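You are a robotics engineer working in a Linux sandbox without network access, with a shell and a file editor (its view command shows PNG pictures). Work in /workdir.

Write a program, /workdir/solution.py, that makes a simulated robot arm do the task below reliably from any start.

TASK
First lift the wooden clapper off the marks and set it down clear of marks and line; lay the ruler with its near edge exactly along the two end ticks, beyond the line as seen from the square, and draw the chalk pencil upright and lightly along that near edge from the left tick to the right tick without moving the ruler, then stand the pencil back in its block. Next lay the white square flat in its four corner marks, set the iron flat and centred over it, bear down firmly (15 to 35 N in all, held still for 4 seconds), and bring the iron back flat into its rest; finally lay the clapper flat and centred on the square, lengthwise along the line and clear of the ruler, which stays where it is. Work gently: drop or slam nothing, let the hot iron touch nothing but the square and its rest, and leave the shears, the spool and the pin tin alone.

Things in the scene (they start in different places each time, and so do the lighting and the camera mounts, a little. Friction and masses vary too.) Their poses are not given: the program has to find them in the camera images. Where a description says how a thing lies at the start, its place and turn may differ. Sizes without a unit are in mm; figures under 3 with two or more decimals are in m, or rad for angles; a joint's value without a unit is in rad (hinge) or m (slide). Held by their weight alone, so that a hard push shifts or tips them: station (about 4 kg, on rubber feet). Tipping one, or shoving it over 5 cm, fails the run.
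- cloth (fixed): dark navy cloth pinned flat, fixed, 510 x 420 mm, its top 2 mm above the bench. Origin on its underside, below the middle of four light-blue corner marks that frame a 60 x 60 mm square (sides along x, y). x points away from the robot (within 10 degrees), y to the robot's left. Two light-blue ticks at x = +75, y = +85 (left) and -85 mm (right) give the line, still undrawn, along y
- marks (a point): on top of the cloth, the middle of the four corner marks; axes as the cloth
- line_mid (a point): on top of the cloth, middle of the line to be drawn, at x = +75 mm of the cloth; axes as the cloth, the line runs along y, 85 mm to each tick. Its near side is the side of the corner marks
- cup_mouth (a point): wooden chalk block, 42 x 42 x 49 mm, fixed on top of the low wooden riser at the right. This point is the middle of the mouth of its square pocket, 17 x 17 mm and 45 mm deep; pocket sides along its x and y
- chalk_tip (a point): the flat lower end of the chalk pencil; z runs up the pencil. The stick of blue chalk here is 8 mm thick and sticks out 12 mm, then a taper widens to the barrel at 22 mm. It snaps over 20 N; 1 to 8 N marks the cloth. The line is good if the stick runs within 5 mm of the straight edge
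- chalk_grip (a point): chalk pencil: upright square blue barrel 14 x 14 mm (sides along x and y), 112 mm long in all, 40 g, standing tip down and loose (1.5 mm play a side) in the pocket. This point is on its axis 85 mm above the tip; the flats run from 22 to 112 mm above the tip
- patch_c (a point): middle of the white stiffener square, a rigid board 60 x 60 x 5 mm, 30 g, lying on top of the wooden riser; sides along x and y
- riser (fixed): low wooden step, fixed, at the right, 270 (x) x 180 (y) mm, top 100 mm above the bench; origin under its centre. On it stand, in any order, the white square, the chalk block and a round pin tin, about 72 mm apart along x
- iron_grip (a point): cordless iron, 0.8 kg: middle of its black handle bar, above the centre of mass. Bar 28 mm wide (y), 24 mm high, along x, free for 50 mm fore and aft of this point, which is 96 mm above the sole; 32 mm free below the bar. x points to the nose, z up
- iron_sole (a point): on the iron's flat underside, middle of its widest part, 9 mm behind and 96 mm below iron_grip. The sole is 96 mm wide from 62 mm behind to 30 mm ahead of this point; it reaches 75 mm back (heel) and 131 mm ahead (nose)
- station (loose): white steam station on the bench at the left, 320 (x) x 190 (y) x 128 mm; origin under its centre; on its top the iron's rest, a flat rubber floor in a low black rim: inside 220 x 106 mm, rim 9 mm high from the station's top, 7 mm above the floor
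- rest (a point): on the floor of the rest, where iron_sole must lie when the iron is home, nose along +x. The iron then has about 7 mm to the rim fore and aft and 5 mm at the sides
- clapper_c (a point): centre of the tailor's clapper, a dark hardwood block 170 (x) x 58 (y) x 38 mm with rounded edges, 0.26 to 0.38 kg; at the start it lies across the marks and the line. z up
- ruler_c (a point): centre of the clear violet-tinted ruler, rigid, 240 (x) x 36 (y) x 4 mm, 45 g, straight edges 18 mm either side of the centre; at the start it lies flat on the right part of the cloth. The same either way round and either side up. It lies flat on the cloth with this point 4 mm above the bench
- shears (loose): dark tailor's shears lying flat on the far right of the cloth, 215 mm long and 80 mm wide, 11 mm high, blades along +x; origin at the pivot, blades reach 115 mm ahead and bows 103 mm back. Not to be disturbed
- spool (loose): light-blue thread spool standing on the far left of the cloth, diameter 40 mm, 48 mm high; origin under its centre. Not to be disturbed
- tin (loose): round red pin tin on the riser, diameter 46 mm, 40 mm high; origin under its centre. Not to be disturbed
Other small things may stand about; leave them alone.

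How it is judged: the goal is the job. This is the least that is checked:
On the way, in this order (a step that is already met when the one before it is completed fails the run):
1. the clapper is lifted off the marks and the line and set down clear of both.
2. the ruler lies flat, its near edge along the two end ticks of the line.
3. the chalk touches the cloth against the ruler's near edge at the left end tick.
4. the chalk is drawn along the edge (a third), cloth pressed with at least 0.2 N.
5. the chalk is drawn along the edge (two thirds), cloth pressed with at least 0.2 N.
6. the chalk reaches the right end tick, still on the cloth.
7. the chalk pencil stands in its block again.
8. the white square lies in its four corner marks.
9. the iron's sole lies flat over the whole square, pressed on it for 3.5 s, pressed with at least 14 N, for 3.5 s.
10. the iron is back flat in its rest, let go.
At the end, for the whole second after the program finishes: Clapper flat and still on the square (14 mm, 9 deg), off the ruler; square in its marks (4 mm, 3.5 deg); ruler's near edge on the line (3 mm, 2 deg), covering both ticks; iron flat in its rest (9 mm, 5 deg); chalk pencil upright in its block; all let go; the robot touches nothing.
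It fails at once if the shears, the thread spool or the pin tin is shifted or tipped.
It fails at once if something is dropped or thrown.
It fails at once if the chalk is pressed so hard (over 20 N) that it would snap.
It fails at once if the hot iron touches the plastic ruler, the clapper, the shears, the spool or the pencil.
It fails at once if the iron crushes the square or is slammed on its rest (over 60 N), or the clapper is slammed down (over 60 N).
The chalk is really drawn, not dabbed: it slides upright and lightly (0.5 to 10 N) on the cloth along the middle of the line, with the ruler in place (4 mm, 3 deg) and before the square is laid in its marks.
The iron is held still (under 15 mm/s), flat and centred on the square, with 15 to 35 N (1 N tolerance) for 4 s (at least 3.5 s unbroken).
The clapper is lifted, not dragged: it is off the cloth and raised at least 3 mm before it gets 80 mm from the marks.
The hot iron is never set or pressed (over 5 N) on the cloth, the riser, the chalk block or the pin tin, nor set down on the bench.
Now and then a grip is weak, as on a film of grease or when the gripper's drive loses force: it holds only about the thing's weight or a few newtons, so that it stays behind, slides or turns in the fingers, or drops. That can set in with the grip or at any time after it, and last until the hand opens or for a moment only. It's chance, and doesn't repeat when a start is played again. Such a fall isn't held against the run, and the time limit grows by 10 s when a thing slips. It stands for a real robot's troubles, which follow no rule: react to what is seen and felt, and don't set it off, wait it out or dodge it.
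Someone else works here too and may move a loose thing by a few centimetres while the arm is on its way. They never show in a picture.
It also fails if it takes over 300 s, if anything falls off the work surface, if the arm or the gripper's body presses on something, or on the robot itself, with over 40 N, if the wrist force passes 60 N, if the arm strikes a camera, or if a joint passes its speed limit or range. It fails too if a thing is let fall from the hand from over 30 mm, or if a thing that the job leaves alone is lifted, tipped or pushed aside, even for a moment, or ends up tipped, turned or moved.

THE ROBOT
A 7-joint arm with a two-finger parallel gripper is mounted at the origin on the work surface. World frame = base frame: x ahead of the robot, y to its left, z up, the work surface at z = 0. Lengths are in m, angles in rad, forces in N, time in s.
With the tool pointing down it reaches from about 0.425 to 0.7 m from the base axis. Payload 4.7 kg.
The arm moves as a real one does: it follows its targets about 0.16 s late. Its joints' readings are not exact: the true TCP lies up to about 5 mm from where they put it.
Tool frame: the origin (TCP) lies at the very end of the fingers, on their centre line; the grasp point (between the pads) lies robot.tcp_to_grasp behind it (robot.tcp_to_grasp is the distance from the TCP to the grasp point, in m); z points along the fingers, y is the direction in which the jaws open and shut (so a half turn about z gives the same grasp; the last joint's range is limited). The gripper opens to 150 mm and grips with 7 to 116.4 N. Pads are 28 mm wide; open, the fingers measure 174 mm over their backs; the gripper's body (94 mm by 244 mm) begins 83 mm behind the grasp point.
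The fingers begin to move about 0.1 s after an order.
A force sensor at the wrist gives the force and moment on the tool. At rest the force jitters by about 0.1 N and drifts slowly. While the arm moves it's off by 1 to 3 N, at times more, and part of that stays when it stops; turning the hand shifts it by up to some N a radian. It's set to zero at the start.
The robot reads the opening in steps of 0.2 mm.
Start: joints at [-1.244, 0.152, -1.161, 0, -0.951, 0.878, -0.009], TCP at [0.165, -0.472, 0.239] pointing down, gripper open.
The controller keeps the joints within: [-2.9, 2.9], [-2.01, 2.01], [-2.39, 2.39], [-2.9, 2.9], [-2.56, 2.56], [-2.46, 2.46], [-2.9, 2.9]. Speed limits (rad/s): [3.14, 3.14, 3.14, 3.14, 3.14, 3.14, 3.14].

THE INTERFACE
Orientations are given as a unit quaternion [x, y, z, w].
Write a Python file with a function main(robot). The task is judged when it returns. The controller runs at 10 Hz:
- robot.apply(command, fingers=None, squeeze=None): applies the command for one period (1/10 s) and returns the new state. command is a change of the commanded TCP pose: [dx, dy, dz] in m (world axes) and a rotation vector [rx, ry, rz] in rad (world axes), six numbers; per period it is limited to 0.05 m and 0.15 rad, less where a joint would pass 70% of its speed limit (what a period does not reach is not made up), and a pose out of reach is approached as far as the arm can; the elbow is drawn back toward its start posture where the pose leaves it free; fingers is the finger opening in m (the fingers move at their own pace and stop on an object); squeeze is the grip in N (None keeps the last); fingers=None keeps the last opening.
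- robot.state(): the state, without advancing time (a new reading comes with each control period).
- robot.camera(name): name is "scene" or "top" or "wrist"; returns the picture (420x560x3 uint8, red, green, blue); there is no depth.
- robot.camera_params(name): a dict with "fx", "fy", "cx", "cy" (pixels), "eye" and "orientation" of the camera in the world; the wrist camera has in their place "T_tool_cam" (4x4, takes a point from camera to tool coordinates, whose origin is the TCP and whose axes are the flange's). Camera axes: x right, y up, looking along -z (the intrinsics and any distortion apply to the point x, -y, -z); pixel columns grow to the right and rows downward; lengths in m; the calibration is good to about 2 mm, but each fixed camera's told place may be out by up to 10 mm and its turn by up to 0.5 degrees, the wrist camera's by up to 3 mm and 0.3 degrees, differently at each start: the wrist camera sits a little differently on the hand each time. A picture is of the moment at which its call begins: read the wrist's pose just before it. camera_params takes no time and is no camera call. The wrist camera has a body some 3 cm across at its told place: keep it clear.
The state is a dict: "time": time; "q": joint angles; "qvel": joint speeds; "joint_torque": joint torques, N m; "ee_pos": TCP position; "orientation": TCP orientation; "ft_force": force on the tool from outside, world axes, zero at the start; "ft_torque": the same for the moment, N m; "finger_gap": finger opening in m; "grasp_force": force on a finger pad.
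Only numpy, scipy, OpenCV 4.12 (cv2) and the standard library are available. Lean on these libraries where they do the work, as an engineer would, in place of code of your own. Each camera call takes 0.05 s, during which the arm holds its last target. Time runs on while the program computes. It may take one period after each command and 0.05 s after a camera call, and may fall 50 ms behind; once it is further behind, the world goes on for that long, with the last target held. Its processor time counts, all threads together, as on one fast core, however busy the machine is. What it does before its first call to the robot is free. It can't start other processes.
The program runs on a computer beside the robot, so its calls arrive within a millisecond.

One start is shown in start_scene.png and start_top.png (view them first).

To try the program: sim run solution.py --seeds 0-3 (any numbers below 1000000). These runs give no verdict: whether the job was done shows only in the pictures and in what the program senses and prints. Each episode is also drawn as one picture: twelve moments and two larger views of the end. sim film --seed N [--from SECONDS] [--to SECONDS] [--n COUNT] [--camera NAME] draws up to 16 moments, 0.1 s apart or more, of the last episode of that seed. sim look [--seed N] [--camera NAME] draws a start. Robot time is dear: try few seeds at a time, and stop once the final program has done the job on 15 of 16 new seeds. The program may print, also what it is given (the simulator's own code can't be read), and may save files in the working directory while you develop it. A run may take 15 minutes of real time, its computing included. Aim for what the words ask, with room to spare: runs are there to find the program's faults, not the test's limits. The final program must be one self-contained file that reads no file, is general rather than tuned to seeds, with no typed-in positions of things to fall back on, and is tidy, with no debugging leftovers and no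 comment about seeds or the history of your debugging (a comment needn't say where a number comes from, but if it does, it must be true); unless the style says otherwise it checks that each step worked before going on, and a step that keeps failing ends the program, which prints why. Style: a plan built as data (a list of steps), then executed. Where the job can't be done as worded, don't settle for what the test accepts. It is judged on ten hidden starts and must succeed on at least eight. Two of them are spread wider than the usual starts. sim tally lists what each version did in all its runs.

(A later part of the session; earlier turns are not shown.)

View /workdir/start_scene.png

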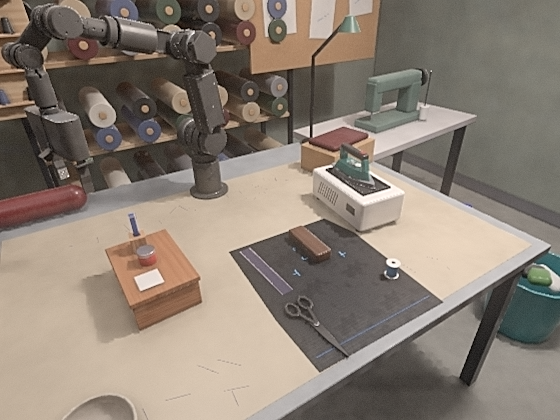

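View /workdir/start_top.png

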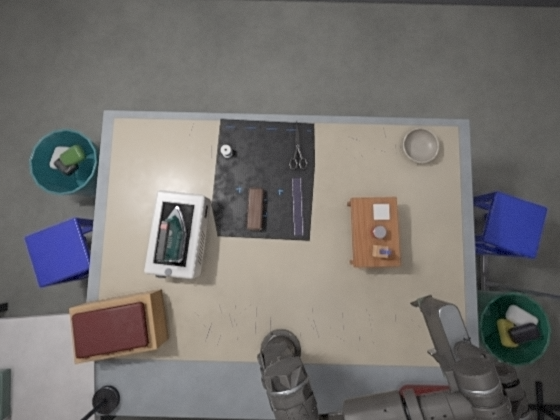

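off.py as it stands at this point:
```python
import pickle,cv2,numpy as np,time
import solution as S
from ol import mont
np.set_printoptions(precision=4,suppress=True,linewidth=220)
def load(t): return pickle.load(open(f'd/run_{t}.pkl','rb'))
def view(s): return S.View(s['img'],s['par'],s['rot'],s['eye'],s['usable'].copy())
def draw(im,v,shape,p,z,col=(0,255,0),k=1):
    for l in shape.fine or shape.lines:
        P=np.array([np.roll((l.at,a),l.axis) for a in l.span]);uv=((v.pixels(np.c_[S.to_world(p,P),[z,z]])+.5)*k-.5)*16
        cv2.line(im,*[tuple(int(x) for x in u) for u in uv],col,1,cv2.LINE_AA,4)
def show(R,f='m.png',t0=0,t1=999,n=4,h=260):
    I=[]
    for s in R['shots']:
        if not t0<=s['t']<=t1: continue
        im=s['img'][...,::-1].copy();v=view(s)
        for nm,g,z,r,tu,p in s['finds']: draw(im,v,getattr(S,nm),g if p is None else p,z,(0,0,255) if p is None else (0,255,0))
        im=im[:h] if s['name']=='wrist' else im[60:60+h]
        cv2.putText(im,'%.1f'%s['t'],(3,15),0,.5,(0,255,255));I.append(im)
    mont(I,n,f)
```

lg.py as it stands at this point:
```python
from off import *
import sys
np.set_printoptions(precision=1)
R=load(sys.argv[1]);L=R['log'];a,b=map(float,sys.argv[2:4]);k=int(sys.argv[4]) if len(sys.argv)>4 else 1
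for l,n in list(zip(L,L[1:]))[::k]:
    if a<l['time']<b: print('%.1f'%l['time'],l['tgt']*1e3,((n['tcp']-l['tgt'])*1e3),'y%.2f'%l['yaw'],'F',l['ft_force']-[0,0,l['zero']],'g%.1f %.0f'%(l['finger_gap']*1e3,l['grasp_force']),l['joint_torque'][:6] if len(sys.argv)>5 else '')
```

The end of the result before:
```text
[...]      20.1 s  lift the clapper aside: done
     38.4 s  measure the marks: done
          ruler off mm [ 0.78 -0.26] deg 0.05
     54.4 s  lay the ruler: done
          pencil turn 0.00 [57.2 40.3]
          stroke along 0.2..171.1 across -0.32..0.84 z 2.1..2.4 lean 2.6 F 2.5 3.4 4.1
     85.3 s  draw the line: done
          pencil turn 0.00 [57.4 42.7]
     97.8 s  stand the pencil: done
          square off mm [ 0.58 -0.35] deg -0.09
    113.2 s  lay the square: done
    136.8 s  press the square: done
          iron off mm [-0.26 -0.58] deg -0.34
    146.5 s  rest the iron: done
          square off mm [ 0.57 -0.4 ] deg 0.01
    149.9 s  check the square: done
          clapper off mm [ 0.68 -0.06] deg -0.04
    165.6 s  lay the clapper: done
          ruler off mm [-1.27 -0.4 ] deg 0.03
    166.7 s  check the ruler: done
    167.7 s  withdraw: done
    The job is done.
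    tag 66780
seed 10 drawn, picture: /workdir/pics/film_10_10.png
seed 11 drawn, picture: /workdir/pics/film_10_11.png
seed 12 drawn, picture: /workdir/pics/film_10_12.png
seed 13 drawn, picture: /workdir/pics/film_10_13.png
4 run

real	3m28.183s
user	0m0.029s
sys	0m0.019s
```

```bash
cd /workdir; python3 -c "
from off import *
np.set_printoptions(precision=2)
I=[]
def pick(t,a,b):
    R=load(t);show(R,'x.png',a,b,n=1,h=240);im=cv2.imread('x.png');I.extend(im[i:i+240] for i in range(0,len(im),240))
pick(37331,118,147);pick(50031,55,61);pick(50031,124,157);pick(69660,62,70)
for t in (69660,50031,37331):
  R=load(t);s=[s for s in R['shots'] if s['name']=='scene'][0];v=view(s);b=R['poses']['block'];z=.149+.0635+.012
  ah,dn=np.r_[S.turn2(b[2])[:,0],0]*.001,np.array([0,0,-.001]);c=np.r_[b[:2],z]-60*ah-15*dn
  im=v.warp(s['img'],c,dn,ah,(85,121))[...,::-1];f=v.warp(v.feature(S.BLUE),c,dn,ah,(85,121));print(f.max(),np.median(f),b)
  I.append(np.hstack([cv2.resize(x,None,fx=2.3,fy=2.3) for x in (im,cv2.cvtColor(np.clip(128+f*128,0,255).astype('u1'),8))]))
mont(I,4,'m.png')
R=load(50031);print(R['poses']['marks']);T,F=R['ev'][0]
for t,f in list(zip(T,F))[60::3]: print(t,'%.1f'%f)
"; python3 lg.py 50031 78 93 4 t
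```

View /workdir/m.png

```text
0.074280575 -0.17128132 [ 0.53 -0.4  -1.56]
0.27453813 -0.17796889 [ 0.41 -0.44 -1.52]
0.21730897 -0.17362261 [ 0.51 -0.46 -1.65]
[ 0.56  0.08 -0.09]
[-4.36 -1.15 13.68  5.7 ] 0.0
[-4.45 -0.87 11.14  5.71] 0.2
[-4.33 -1.24  9.38  5.58] 0.0
[-3.29 -1.55  7.52  5.42] -0.0
[-3.11 -0.86  7.02  5.38] 0.2
[-2.97 -0.09  7.41  5.33] 0.1
[-2.6   0.11  6.73  5.23] -0.1
[-2.19  0.2   5.89  5.12] 0.1
[-1.69  0.05  4.97  4.98] -0.1
[-1.15 -0.26  3.99  4.82] 0.2
[-0.65 -0.4   3.07  4.69] -0.0
[-0.36 -0.33  2.54  4.58] 1.9
[-0.    0.12  2.4   4.52] 3.3
[0.85 0.59 2.42 4.43] 2.9
[2.4  0.43 2.43 4.24] 2.7
[ 4.49 -0.01  2.41  3.99] 2.9
[ 7.13 -0.11  2.39  3.76] 3.4
[10.33 -0.03  2.39  3.53] 3.2
[14.06  0.04  2.38  3.28] 3.5
[18.34  0.03  2.37  2.99] 3.3
[23.15  0.01  2.37  2.69] 3.4
[28.52 -0.01  2.37  2.37] 3.3
[34.37  0.    2.36  2.05] 3.5
[40.36 -0.01  2.37  1.72] 3.7
[46.37 -0.03  2.37  1.39] 3.4
[52.35 -0.02  2.37  1.08] 3.9
[58.35 -0.01  2.37  0.78] 3.7
[64.34 -0.01  2.37  0.48] 3.5
[70.35 -0.01  2.38  0.19] 3.8
[76.32  0.06  2.38  0.11] 4.1
[82.76  0.34  2.38  0.35] 3.5
[88.61  0.73  2.38  0.56] 3.8
[94.41  1.24  2.38  0.75] 3.7
[100.18   1.43   2.36   0.98] 4.1
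[106.09   1.01   2.38   1.28] 3.6
[112.12  -0.01   2.36   1.66] 3.8
[118.16  -0.28   2.37   1.93] 3.9
[124.21  -0.11   2.37   2.13] 3.7
[130.25   0.04   2.37   2.33] 3.5
[136.29   0.06   2.38   2.54] 3.6
[142.34   0.02   2.37   2.75] 3.9
[148.39   0.01   2.38   2.95] 3.7
[154.43   0.01   2.38   3.14] 3.7
[160.47   0.03   2.38   3.32] 3.6
[165.46   0.04   2.38   3.48] 3.6
[168.16   0.02   2.38   3.61] 3.7
[169.59  -0.     2.38   3.73] 3.9
[170.64  -0.44   2.39   3.84] 3.5
[171.31  -3.09   2.46   4.16] 2.5
[171.71  -7.02   8.46   4.52] 0.4
[171.48  -3.07  20.14   3.28] 1.9
78.0 [631.  163.7  76.2] [-0.9 -0.2  1.8] y-1.66 F [ 0.1 -0.1  0.3] g13.7 40 [ -3.1 -29.5  15.8   0.7   3.5  -1.6]
78.4 [631.  163.4  73.6] [-0.8  0.1  0.7] y-1.66 F [0.  0.1 0.2] g13.7 40 [ -3.4 -29.5  16.2   0.2   5.3  -1.6]
78.8 [631.2 162.9  72.4] [-1.2  0.3 -0.5] y-1.66 F [-0.1 -0.   0.1] g13.7 40 [ -3.9 -29.6  23.8  -0.2   5.2  -0.9]
79.2 [631.3 162.3  71.2] [-1.7 -0.1 -1.7] y-1.66 F [-0.5  0.  -0.4] g13.7 40 [ -4.  -30.2  36.6  -0.7   4.6   0.8]
79.6 [631.4 161.8  70. ] [-0.1  0.4  0.6] y-1.66 F [ 0.  -0.   0.1] g13.7 40 [ -4.  -29.8  35.9  -1.2   3.5   0.8]
80.0 [631.5 161.2  68.9] [0.1 0.4 0.8] y-1.66 F [-0.1  0.3 -0.3] g13.7 40 [ -3.9 -29.9  35.9  -1.8   2.    0.8]
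80.4 [631.6 160.7  67.7] [0.2 0.5 0.9] y-1.66 F [-0.1  0.1  0.1] g13.7 40 [ -4.  -30.   35.9  -2.4   0.3   0.8]
80.8 [631.7 160.1  66.5] [-0.3  0.4  0.7] y-1.66 F [0.1 0.1 0.2] g13.7 40 [ -4.  -30.1  35.8  -3.    0.4   0.8]
81.2 [631.9 159.6  65.3] [-0.4  0.3  0.7] y-1.66 F [0.3 0.  0.3] g13.7 40 [ -4.  -30.1  35.7  -3.6   0.7   0.9]
81.6 [632.1 158.8  64.6] [-0.2  0.7  1. ] y-1.66 F [-0.3  0.6  3.3] g13.7 40 [ -4.4 -28.6  34.3  -4.1   0.9   0.8]
82.0 [631.9 157.3  64.6] [0.6 1.3 1.1] y-1.66 F [-0.1  0.8  2.9] g13.7 40 [ -4.4 -28.7  34.2  -4.1   0.2   0.9]
82.4 [631.3 154.8  64.5] [1.  1.7 1.2] y-1.66 F [0.  0.5 2.9] g13.7 40 [ -4.4 -28.8  34.   -4.2   0.2   1.1]
82.8 [631.2 151.3  64.4] [0.8 2.1 1.3] y-1.66 F [-0.1  0.6  3.2] g13.7 40 [ -4.5 -28.7  33.8  -4.2   0.2   1. ]
83.2 [631.2 146.9  64.4] [0.8 2.5 1.3] y-1.66 F [0.  1.  3.2] g13.7 40 [ -4.5 -28.7  33.8  -4.2   0.2   1.1]
83.6 [631.1 141.5  64.4] [0.9 2.9 1.3] y-1.66 F [-0.2  0.6  3.4] g13.7 40 [ -4.5 -28.7  33.7  -4.3   0.2   1.1]
84.0 [630.8 135.2  64.4] [1.  3.4 1.4] y-1.66 F [0.1 0.8 3.6] g13.7 40 [ -4.5 -28.7  33.6  -4.3   0.1   1.1]
84.4 [630.6 127.9  64.4] [1.  3.8 1.4] y-1.66 F [0.1 0.9 3.3] g13.7 40 [ -4.6 -28.7  33.5  -4.4   0.1   1.1]
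84.8 [630.3 120.1  64.4] [1.  3.9 1.4] y-1.66 F [-0.3  0.7  3.5] g13.7 40 [ -4.6 -28.8  33.5  -4.4   0.1   1.1]
85.2 [630.  112.2  64.5] [1.  3.9 1.3] y-1.66 F [-0.2  0.9  3.5] g13.7 40 [ -4.6 -28.9  33.5  -4.5   0.1   1.2]
85.6 [629.8 104.3  64.5] [1.  3.9 1.3] y-1.66 F [0.2 1.1 3.9] g13.7 40 [ -4.6 -28.9  33.4  -4.5   0.1   1.2]
86.0 [629.5  96.4  64.5] [1.  4.  1.3] y-1.66 F [-0.2  0.9  3.7] g13.7 40 [ -4.6 -29.   33.4  -4.6   0.    1.2]
86.4 [629.2  88.5  64.6] [1.  4.  1.3] y-1.66 F [0.2 1.  3.7] g13.7 40 [ -4.6 -29.1  33.4  -4.6   0.    1.2]
86.8 [628.9  80.6  64.6] [1.  4.  1.3] y-1.66 F [0.2 0.9 4.1] g13.7 40 [ -4.6 -29.2  33.4  -4.7   0.    1.2]
87.2 [628.3  72.7  64.6] [1.5 3.6 1.3] y-1.66 F [-0.1  1.   3.7] g13.7 40 [ -4.6 -29.3  33.4  -3.9   0.    1.2]
87.6 [627.3  64.9  64.6] [2.7 3.7 1.2] y-1.66 F [-0.3  0.9  3.3] g13.7 40 [ -4.6 -29.3  33.4  -3.9   0.    1.2]
88.0 [625.7  57.1  64.6] [4.4 3.8 1.2] y-1.66 F [-0.1  1.   4.1] g13.7 40 [ -4.6 -29.3  33.3  -4.    0.    1.2]
88.4 [624.   49.3  64.7] [5.  3.8 1.2] y-1.66 F [0.3 0.9 3.5] g13.7 40 [ -4.5 -29.4  33.2  -4.   -0.1   1.4]
88.8 [623.4  41.3  64.7] [4.4 3.8 1.1] y-1.66 F [-0.1  0.9  3.9] g13.7 40 [ -4.6 -29.5  33.2  -4.1  -0.1   1.3]
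89.2 [623.3  33.3  64.7] [4.3 3.8 1.1] y-1.66 F [0.1 0.9 3.7] g13.7 40 [ -4.6 -29.6  33.3  -4.1  -0.    1.3]
89.6 [622.9  25.3  64.7] [4.4 3.7 1. ] y-1.66 F [-0.1  0.9  4. ] g13.7 40 [ -4.6 -29.7  33.3  -4.1  -0.1   1.3]
90.0 [622.4  17.3  64.8] [4.4 3.7 1. ] y-1.66 F [0.3 0.5 3.5] g13.7 40 [ -4.5 -29.8  33.3  -4.1  -0.1   1.3]
90.4 [622.    9.3  64.8] [4.4 3.7 0.9] y-1.66 F [0.1 1.1 3.7] g13.7 40 [ -4.5 -29.9  33.3  -4.2  -0.1   1.4]
90.8 [621.5   1.3  64.8] [4.3 3.6 0.9] y-1.66 F [0.1 0.7 3.4] g13.7 40 [ -4.5 -29.9  33.3  -4.2  -0.1   1.4]
91.2 [621.2  -5.3  64.8] [4.3 2.5 0.9] y-1.66 F [0.1 0.8 3.7] g13.7 40 [ -4.4 -30.   33.3  -4.2  -0.1   1.4]
91.6 [621.1  -8.1  64.8] [4.1 1.2 0.9] y-1.66 F [0.1 1.  3.7] g13.7 40 [ -4.4 -30.1  33.3  -4.2  -0.1   1.4]
92.0 [621.2  -9.7  64.9] [4.1 1.  0.8] y-1.66 F [0.  1.2 3.7] g13.7 40 [ -4.5 -30.2  33.3  -4.2   0.    1.4]
92.4 [618.6  -9.5  70.5] [ 5.3  0.  -4.8] y-1.66 F [ 1.1 -0.   4.1] g13.7 40 [ -4.  -59.7  29.1  -4.2  -0.6   1.9]
92.8 [618.6  -9.5  77.3] [ 0.3 -0.3 -5.5] y-1.66 F [-0.1  0.1  0.4] g13.7 40 [ -3.9 -60.5  34.8  -3.2   0.    1.6]
```

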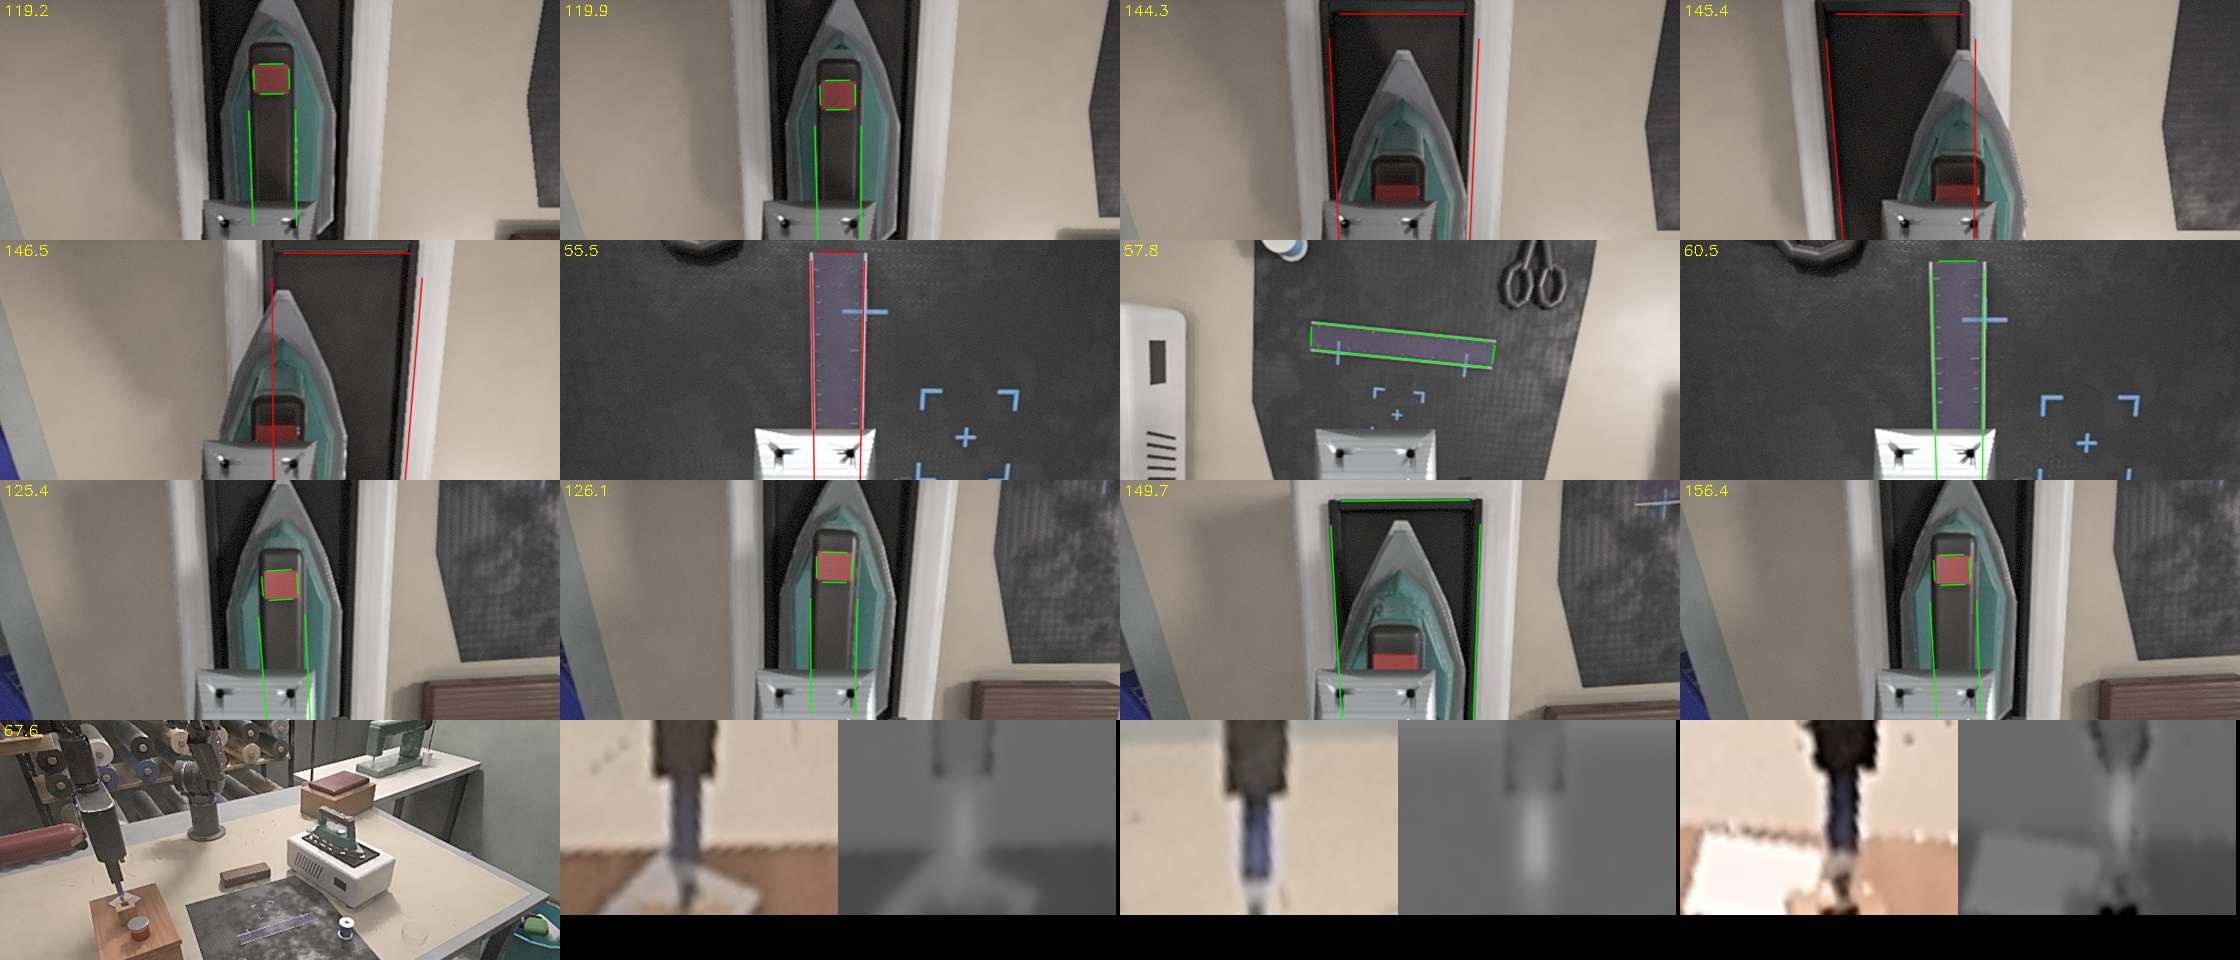

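```bash
cd /workdir; python3 -c "
from off import *
np.set_printoptions(precision=1)
R=load(50031);L=[l for l in R['log'] if 85<l['time']<90.5]
for a,b in zip(L[::2],L[2::2]): print('%.1f'%a['time'],(b['q']-a['q'])*5e3,b['q']*1e3,b['joint_torque'])
for t in (69660,37331,66780):
  R=load(t);T,F=R['ev'][0];print(R['poses']['marks']*1e3,T[(F>1)&(T[:,2]<4)][::4,1])
"
```

```text
85.0 [-29.9   8.4  13.4   0.   -5.7  18.1 -29.9] [  174.2   559.1 -1074.8    -1.3  -739.2   749.5  1839.4] [ -4.6 -28.9  33.5  -4.5   0.1   1.2  -0.2]
85.2 [-30.    8.4  13.2   0.   -5.5  17.9 -30. ] [  168.2   560.8 -1072.1    -1.3  -740.3   753.1  1833.4] [ -4.6 -28.9  33.5  -4.5   0.1   1.2  -0.2]
85.4 [-30.1   8.5  13.1  -0.   -5.2  17.5 -30.1] [  162.2   562.5 -1069.5    -1.3  -741.4   756.6  1827.4] [ -4.6 -28.9  33.4  -4.5   0.1   1.2  -0.2]
85.6 [-30.3   8.5  13.1  -0.   -5.1  17.4 -30.2] [  156.2   564.2 -1066.9    -1.3  -742.4   760.1  1821.3] [ -4.6 -29.   33.4  -4.6   0.1   1.2  -0.2]
85.8 [-30.3   8.4  12.9   0.1  -5.   17.2 -30.3] [  150.1   565.9 -1064.3    -1.3  -743.4   763.5  1815.3] [ -4.6 -29.   33.4  -4.6   0.    1.2  -0.2]
86.0 [-30.4   8.4  12.9  -0.   -4.8  17.  -30.4] [  144.    567.5 -1061.8    -1.3  -744.3   766.9  1809.2] [ -4.5 -29.1  33.4  -4.6   0.    1.2  -0.2]
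86.2 [-30.5   8.4  12.8  -0.   -4.7  16.9 -30.5] [  137.9   569.2 -1059.2    -1.3  -745.3   770.3  1803.1] [ -4.6 -29.1  33.4  -4.6   0.    1.2  -0.2]
86.4 [-30.6   8.4  12.7  -0.   -4.5  16.6 -30.6] [  131.8   570.9 -1056.7    -1.3  -746.2   773.6  1797. ] [ -4.6 -29.1  33.4  -4.6   0.    1.2  -0.2]
86.6 [-30.7   8.4  12.6   0.   -4.3  15.5 -30.7] [  125.7   572.6 -1054.1    -1.3  -747.    776.7  1790.8] [ -4.6 -29.2  33.4  -4.7   0.    1.2  -0.2]
86.8 [-30.9   8.4  12.6  -4.8  -4.4  15.2 -30.7] [  119.5   574.3 -1051.6    -2.3  -747.9   779.7  1784.7] [ -4.4 -29.2  33.5  -3.8   0.    1.2  -0.2]
87.0 [-30.5   8.5  12.6  -0.1  -4.4  13.1 -30.7] [  113.4   576.  -1049.1    -2.3  -748.8   782.3  1778.6] [ -4.6 -29.3  33.4  -3.9   0.    1.2  -0.2]
87.2 [-30.6   8.6  12.8   0.   -4.8  11.6 -30.6] [  107.3   577.7 -1046.5    -2.3  -749.8   784.7  1772.4] [ -4.6 -29.3  33.4  -3.9   0.    1.2  -0.2]
87.4 [-30.5   8.7  13.1  -0.   -5.4  10.3 -30.4] [  101.2   579.4 -1043.9    -2.3  -750.8   786.7  1766.3] [ -4.6 -29.3  33.4  -3.9   0.    1.2  -0.2]
87.6 [-30.3   8.8  13.3   0.1  -5.9   9.1 -30.4] [   95.1   581.2 -1041.2    -2.3  -752.    788.6  1760.3] [ -4.6 -29.3  33.4  -3.9   0.    1.2  -0.2]
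87.8 [-30.    9.1  13.7  -0.   -6.8  12.3 -30.1] [   89.1   583.  -1038.5    -2.3  -753.4   791.   1754.2] [ -4.6 -29.3  33.3  -4.    0.    1.2  -0.2]
88.0 [-30.1   9.2  14.   -0.1  -6.6  13.8 -30.1] [   83.1   584.9 -1035.7    -2.3  -754.7   793.8  1748.2] [ -4.6 -29.4  33.3  -4.   -0.1   1.3  -0.2]
88.2 [-30.5   9.2  13.8   0.   -6.6  20.7 -30.3] [   77.    586.7 -1033.     -2.3  -756.    797.9  1742.2] [ -4.5 -29.4  33.2  -4.   -0.1   1.4  -0.2]
88.4 [-30.7   8.9  13.    0.   -5.7  19.6 -30.8] [   70.8   588.5 -1030.4    -2.3  -757.1   801.8  1736. ] [ -4.6 -29.4  33.2  -4.   -0.1   1.3  -0.2]
88.6 [-31.3   8.4  12.2   0.1  -3.8  16.6 -31.4] [   64.6   590.2 -1027.9    -2.3  -757.9   805.2  1729.7] [ -4.6 -29.5  33.2  -4.1  -0.1   1.3  -0.2]
88.8 [-31.8   8.2  11.7  -0.   -2.4  14.2 -31.8] [   58.2   591.8 -1025.6    -2.3  -758.4   808.   1723.4] [ -4.6 -29.5  33.3  -4.1  -0.    1.3  -0.2]
89.0 [-32.    8.1  11.5   0.   -1.8  13.1 -32. ] [   51.8   593.4 -1023.3    -2.3  -758.8   810.6  1717. ] [ -4.6 -29.6  33.3  -4.1  -0.    1.3  -0.2]
89.2 [-31.9   8.2  11.5  -0.   -1.8  13.  -32. ] [   45.4   595.1 -1021.     -2.3  -759.1   813.2  1710.6] [ -4.6 -29.6  33.3  -4.1  -0.    1.3  -0.2]
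89.4 [-32.    8.2  11.6   0.   -2.   13.4 -31.9] [   39.    596.7 -1018.7    -2.3  -759.5   815.9  1704.2] [ -4.6 -29.7  33.3  -4.1  -0.1   1.3  -0.2]
89.6 [-32.    8.2  11.6   0.   -2.1  13.6 -31.9] [   32.6   598.4 -1016.3    -2.3  -759.9   818.6  1697.8] [ -4.6 -29.7  33.3  -4.1  -0.1   1.3  -0.2]
89.8 [-32.    8.3  11.6   0.   -2.1  13.6 -32. ] [   26.2   600.  -1014.     -2.3  -760.3   821.3  1691.4] [ -4.5 -29.8  33.3  -4.1  -0.1   1.3  -0.2]
90.0 [-32.    8.2  11.5   0.   -1.8  13.3 -32. ] [   19.8   601.7 -1011.7    -2.3  -760.7   824.   1685. ] [ -4.5 -29.8  33.3  -4.2  -0.1   1.4  -0.2]
90.2 [-32.1   8.2  11.5  -0.1  -1.7  13.  -32.1] [   13.4   603.3 -1009.4    -2.3  -761.    826.6  1678.6] [ -4.5 -29.9  33.3  -4.2  -0.1   1.4  -0.2]
[ 573.8  -29.4 -101.8] [-0.2  0.4  0.5 -0.  -0.   0.1  0.   0.   0.   0.   0.   0.   0.   0.   0.   0.   0.   0.   0.  -0.  -0.1 -0.2 -0.3 -0.3 -0.4 -0.4 -0.3  0. ]
[ 453.6  -82.8 -138.2] [ 0.2  0.4  0.7  0.7  0.8  0.6 -0.1 -0.   0.1  0.1  0.   0.   0.   0.   0.1  0.   0.  -0.  -0.1 -0.2 -0.3 -0.4 -0.5 -0.5  0.1  0.4  0.1 -0.1]
[467.4 -16.8 -68.7] [-0.1  0.4  0.8  0.8  0.8  0.7 -0.  -0.   0.1  0.1  0.   0.   0.   0.   0.   0.   0.   0.   0.   0.   0.  -0.  -0.1 -0.2 -0.3 -0.3 -0.1 -0.2]
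```

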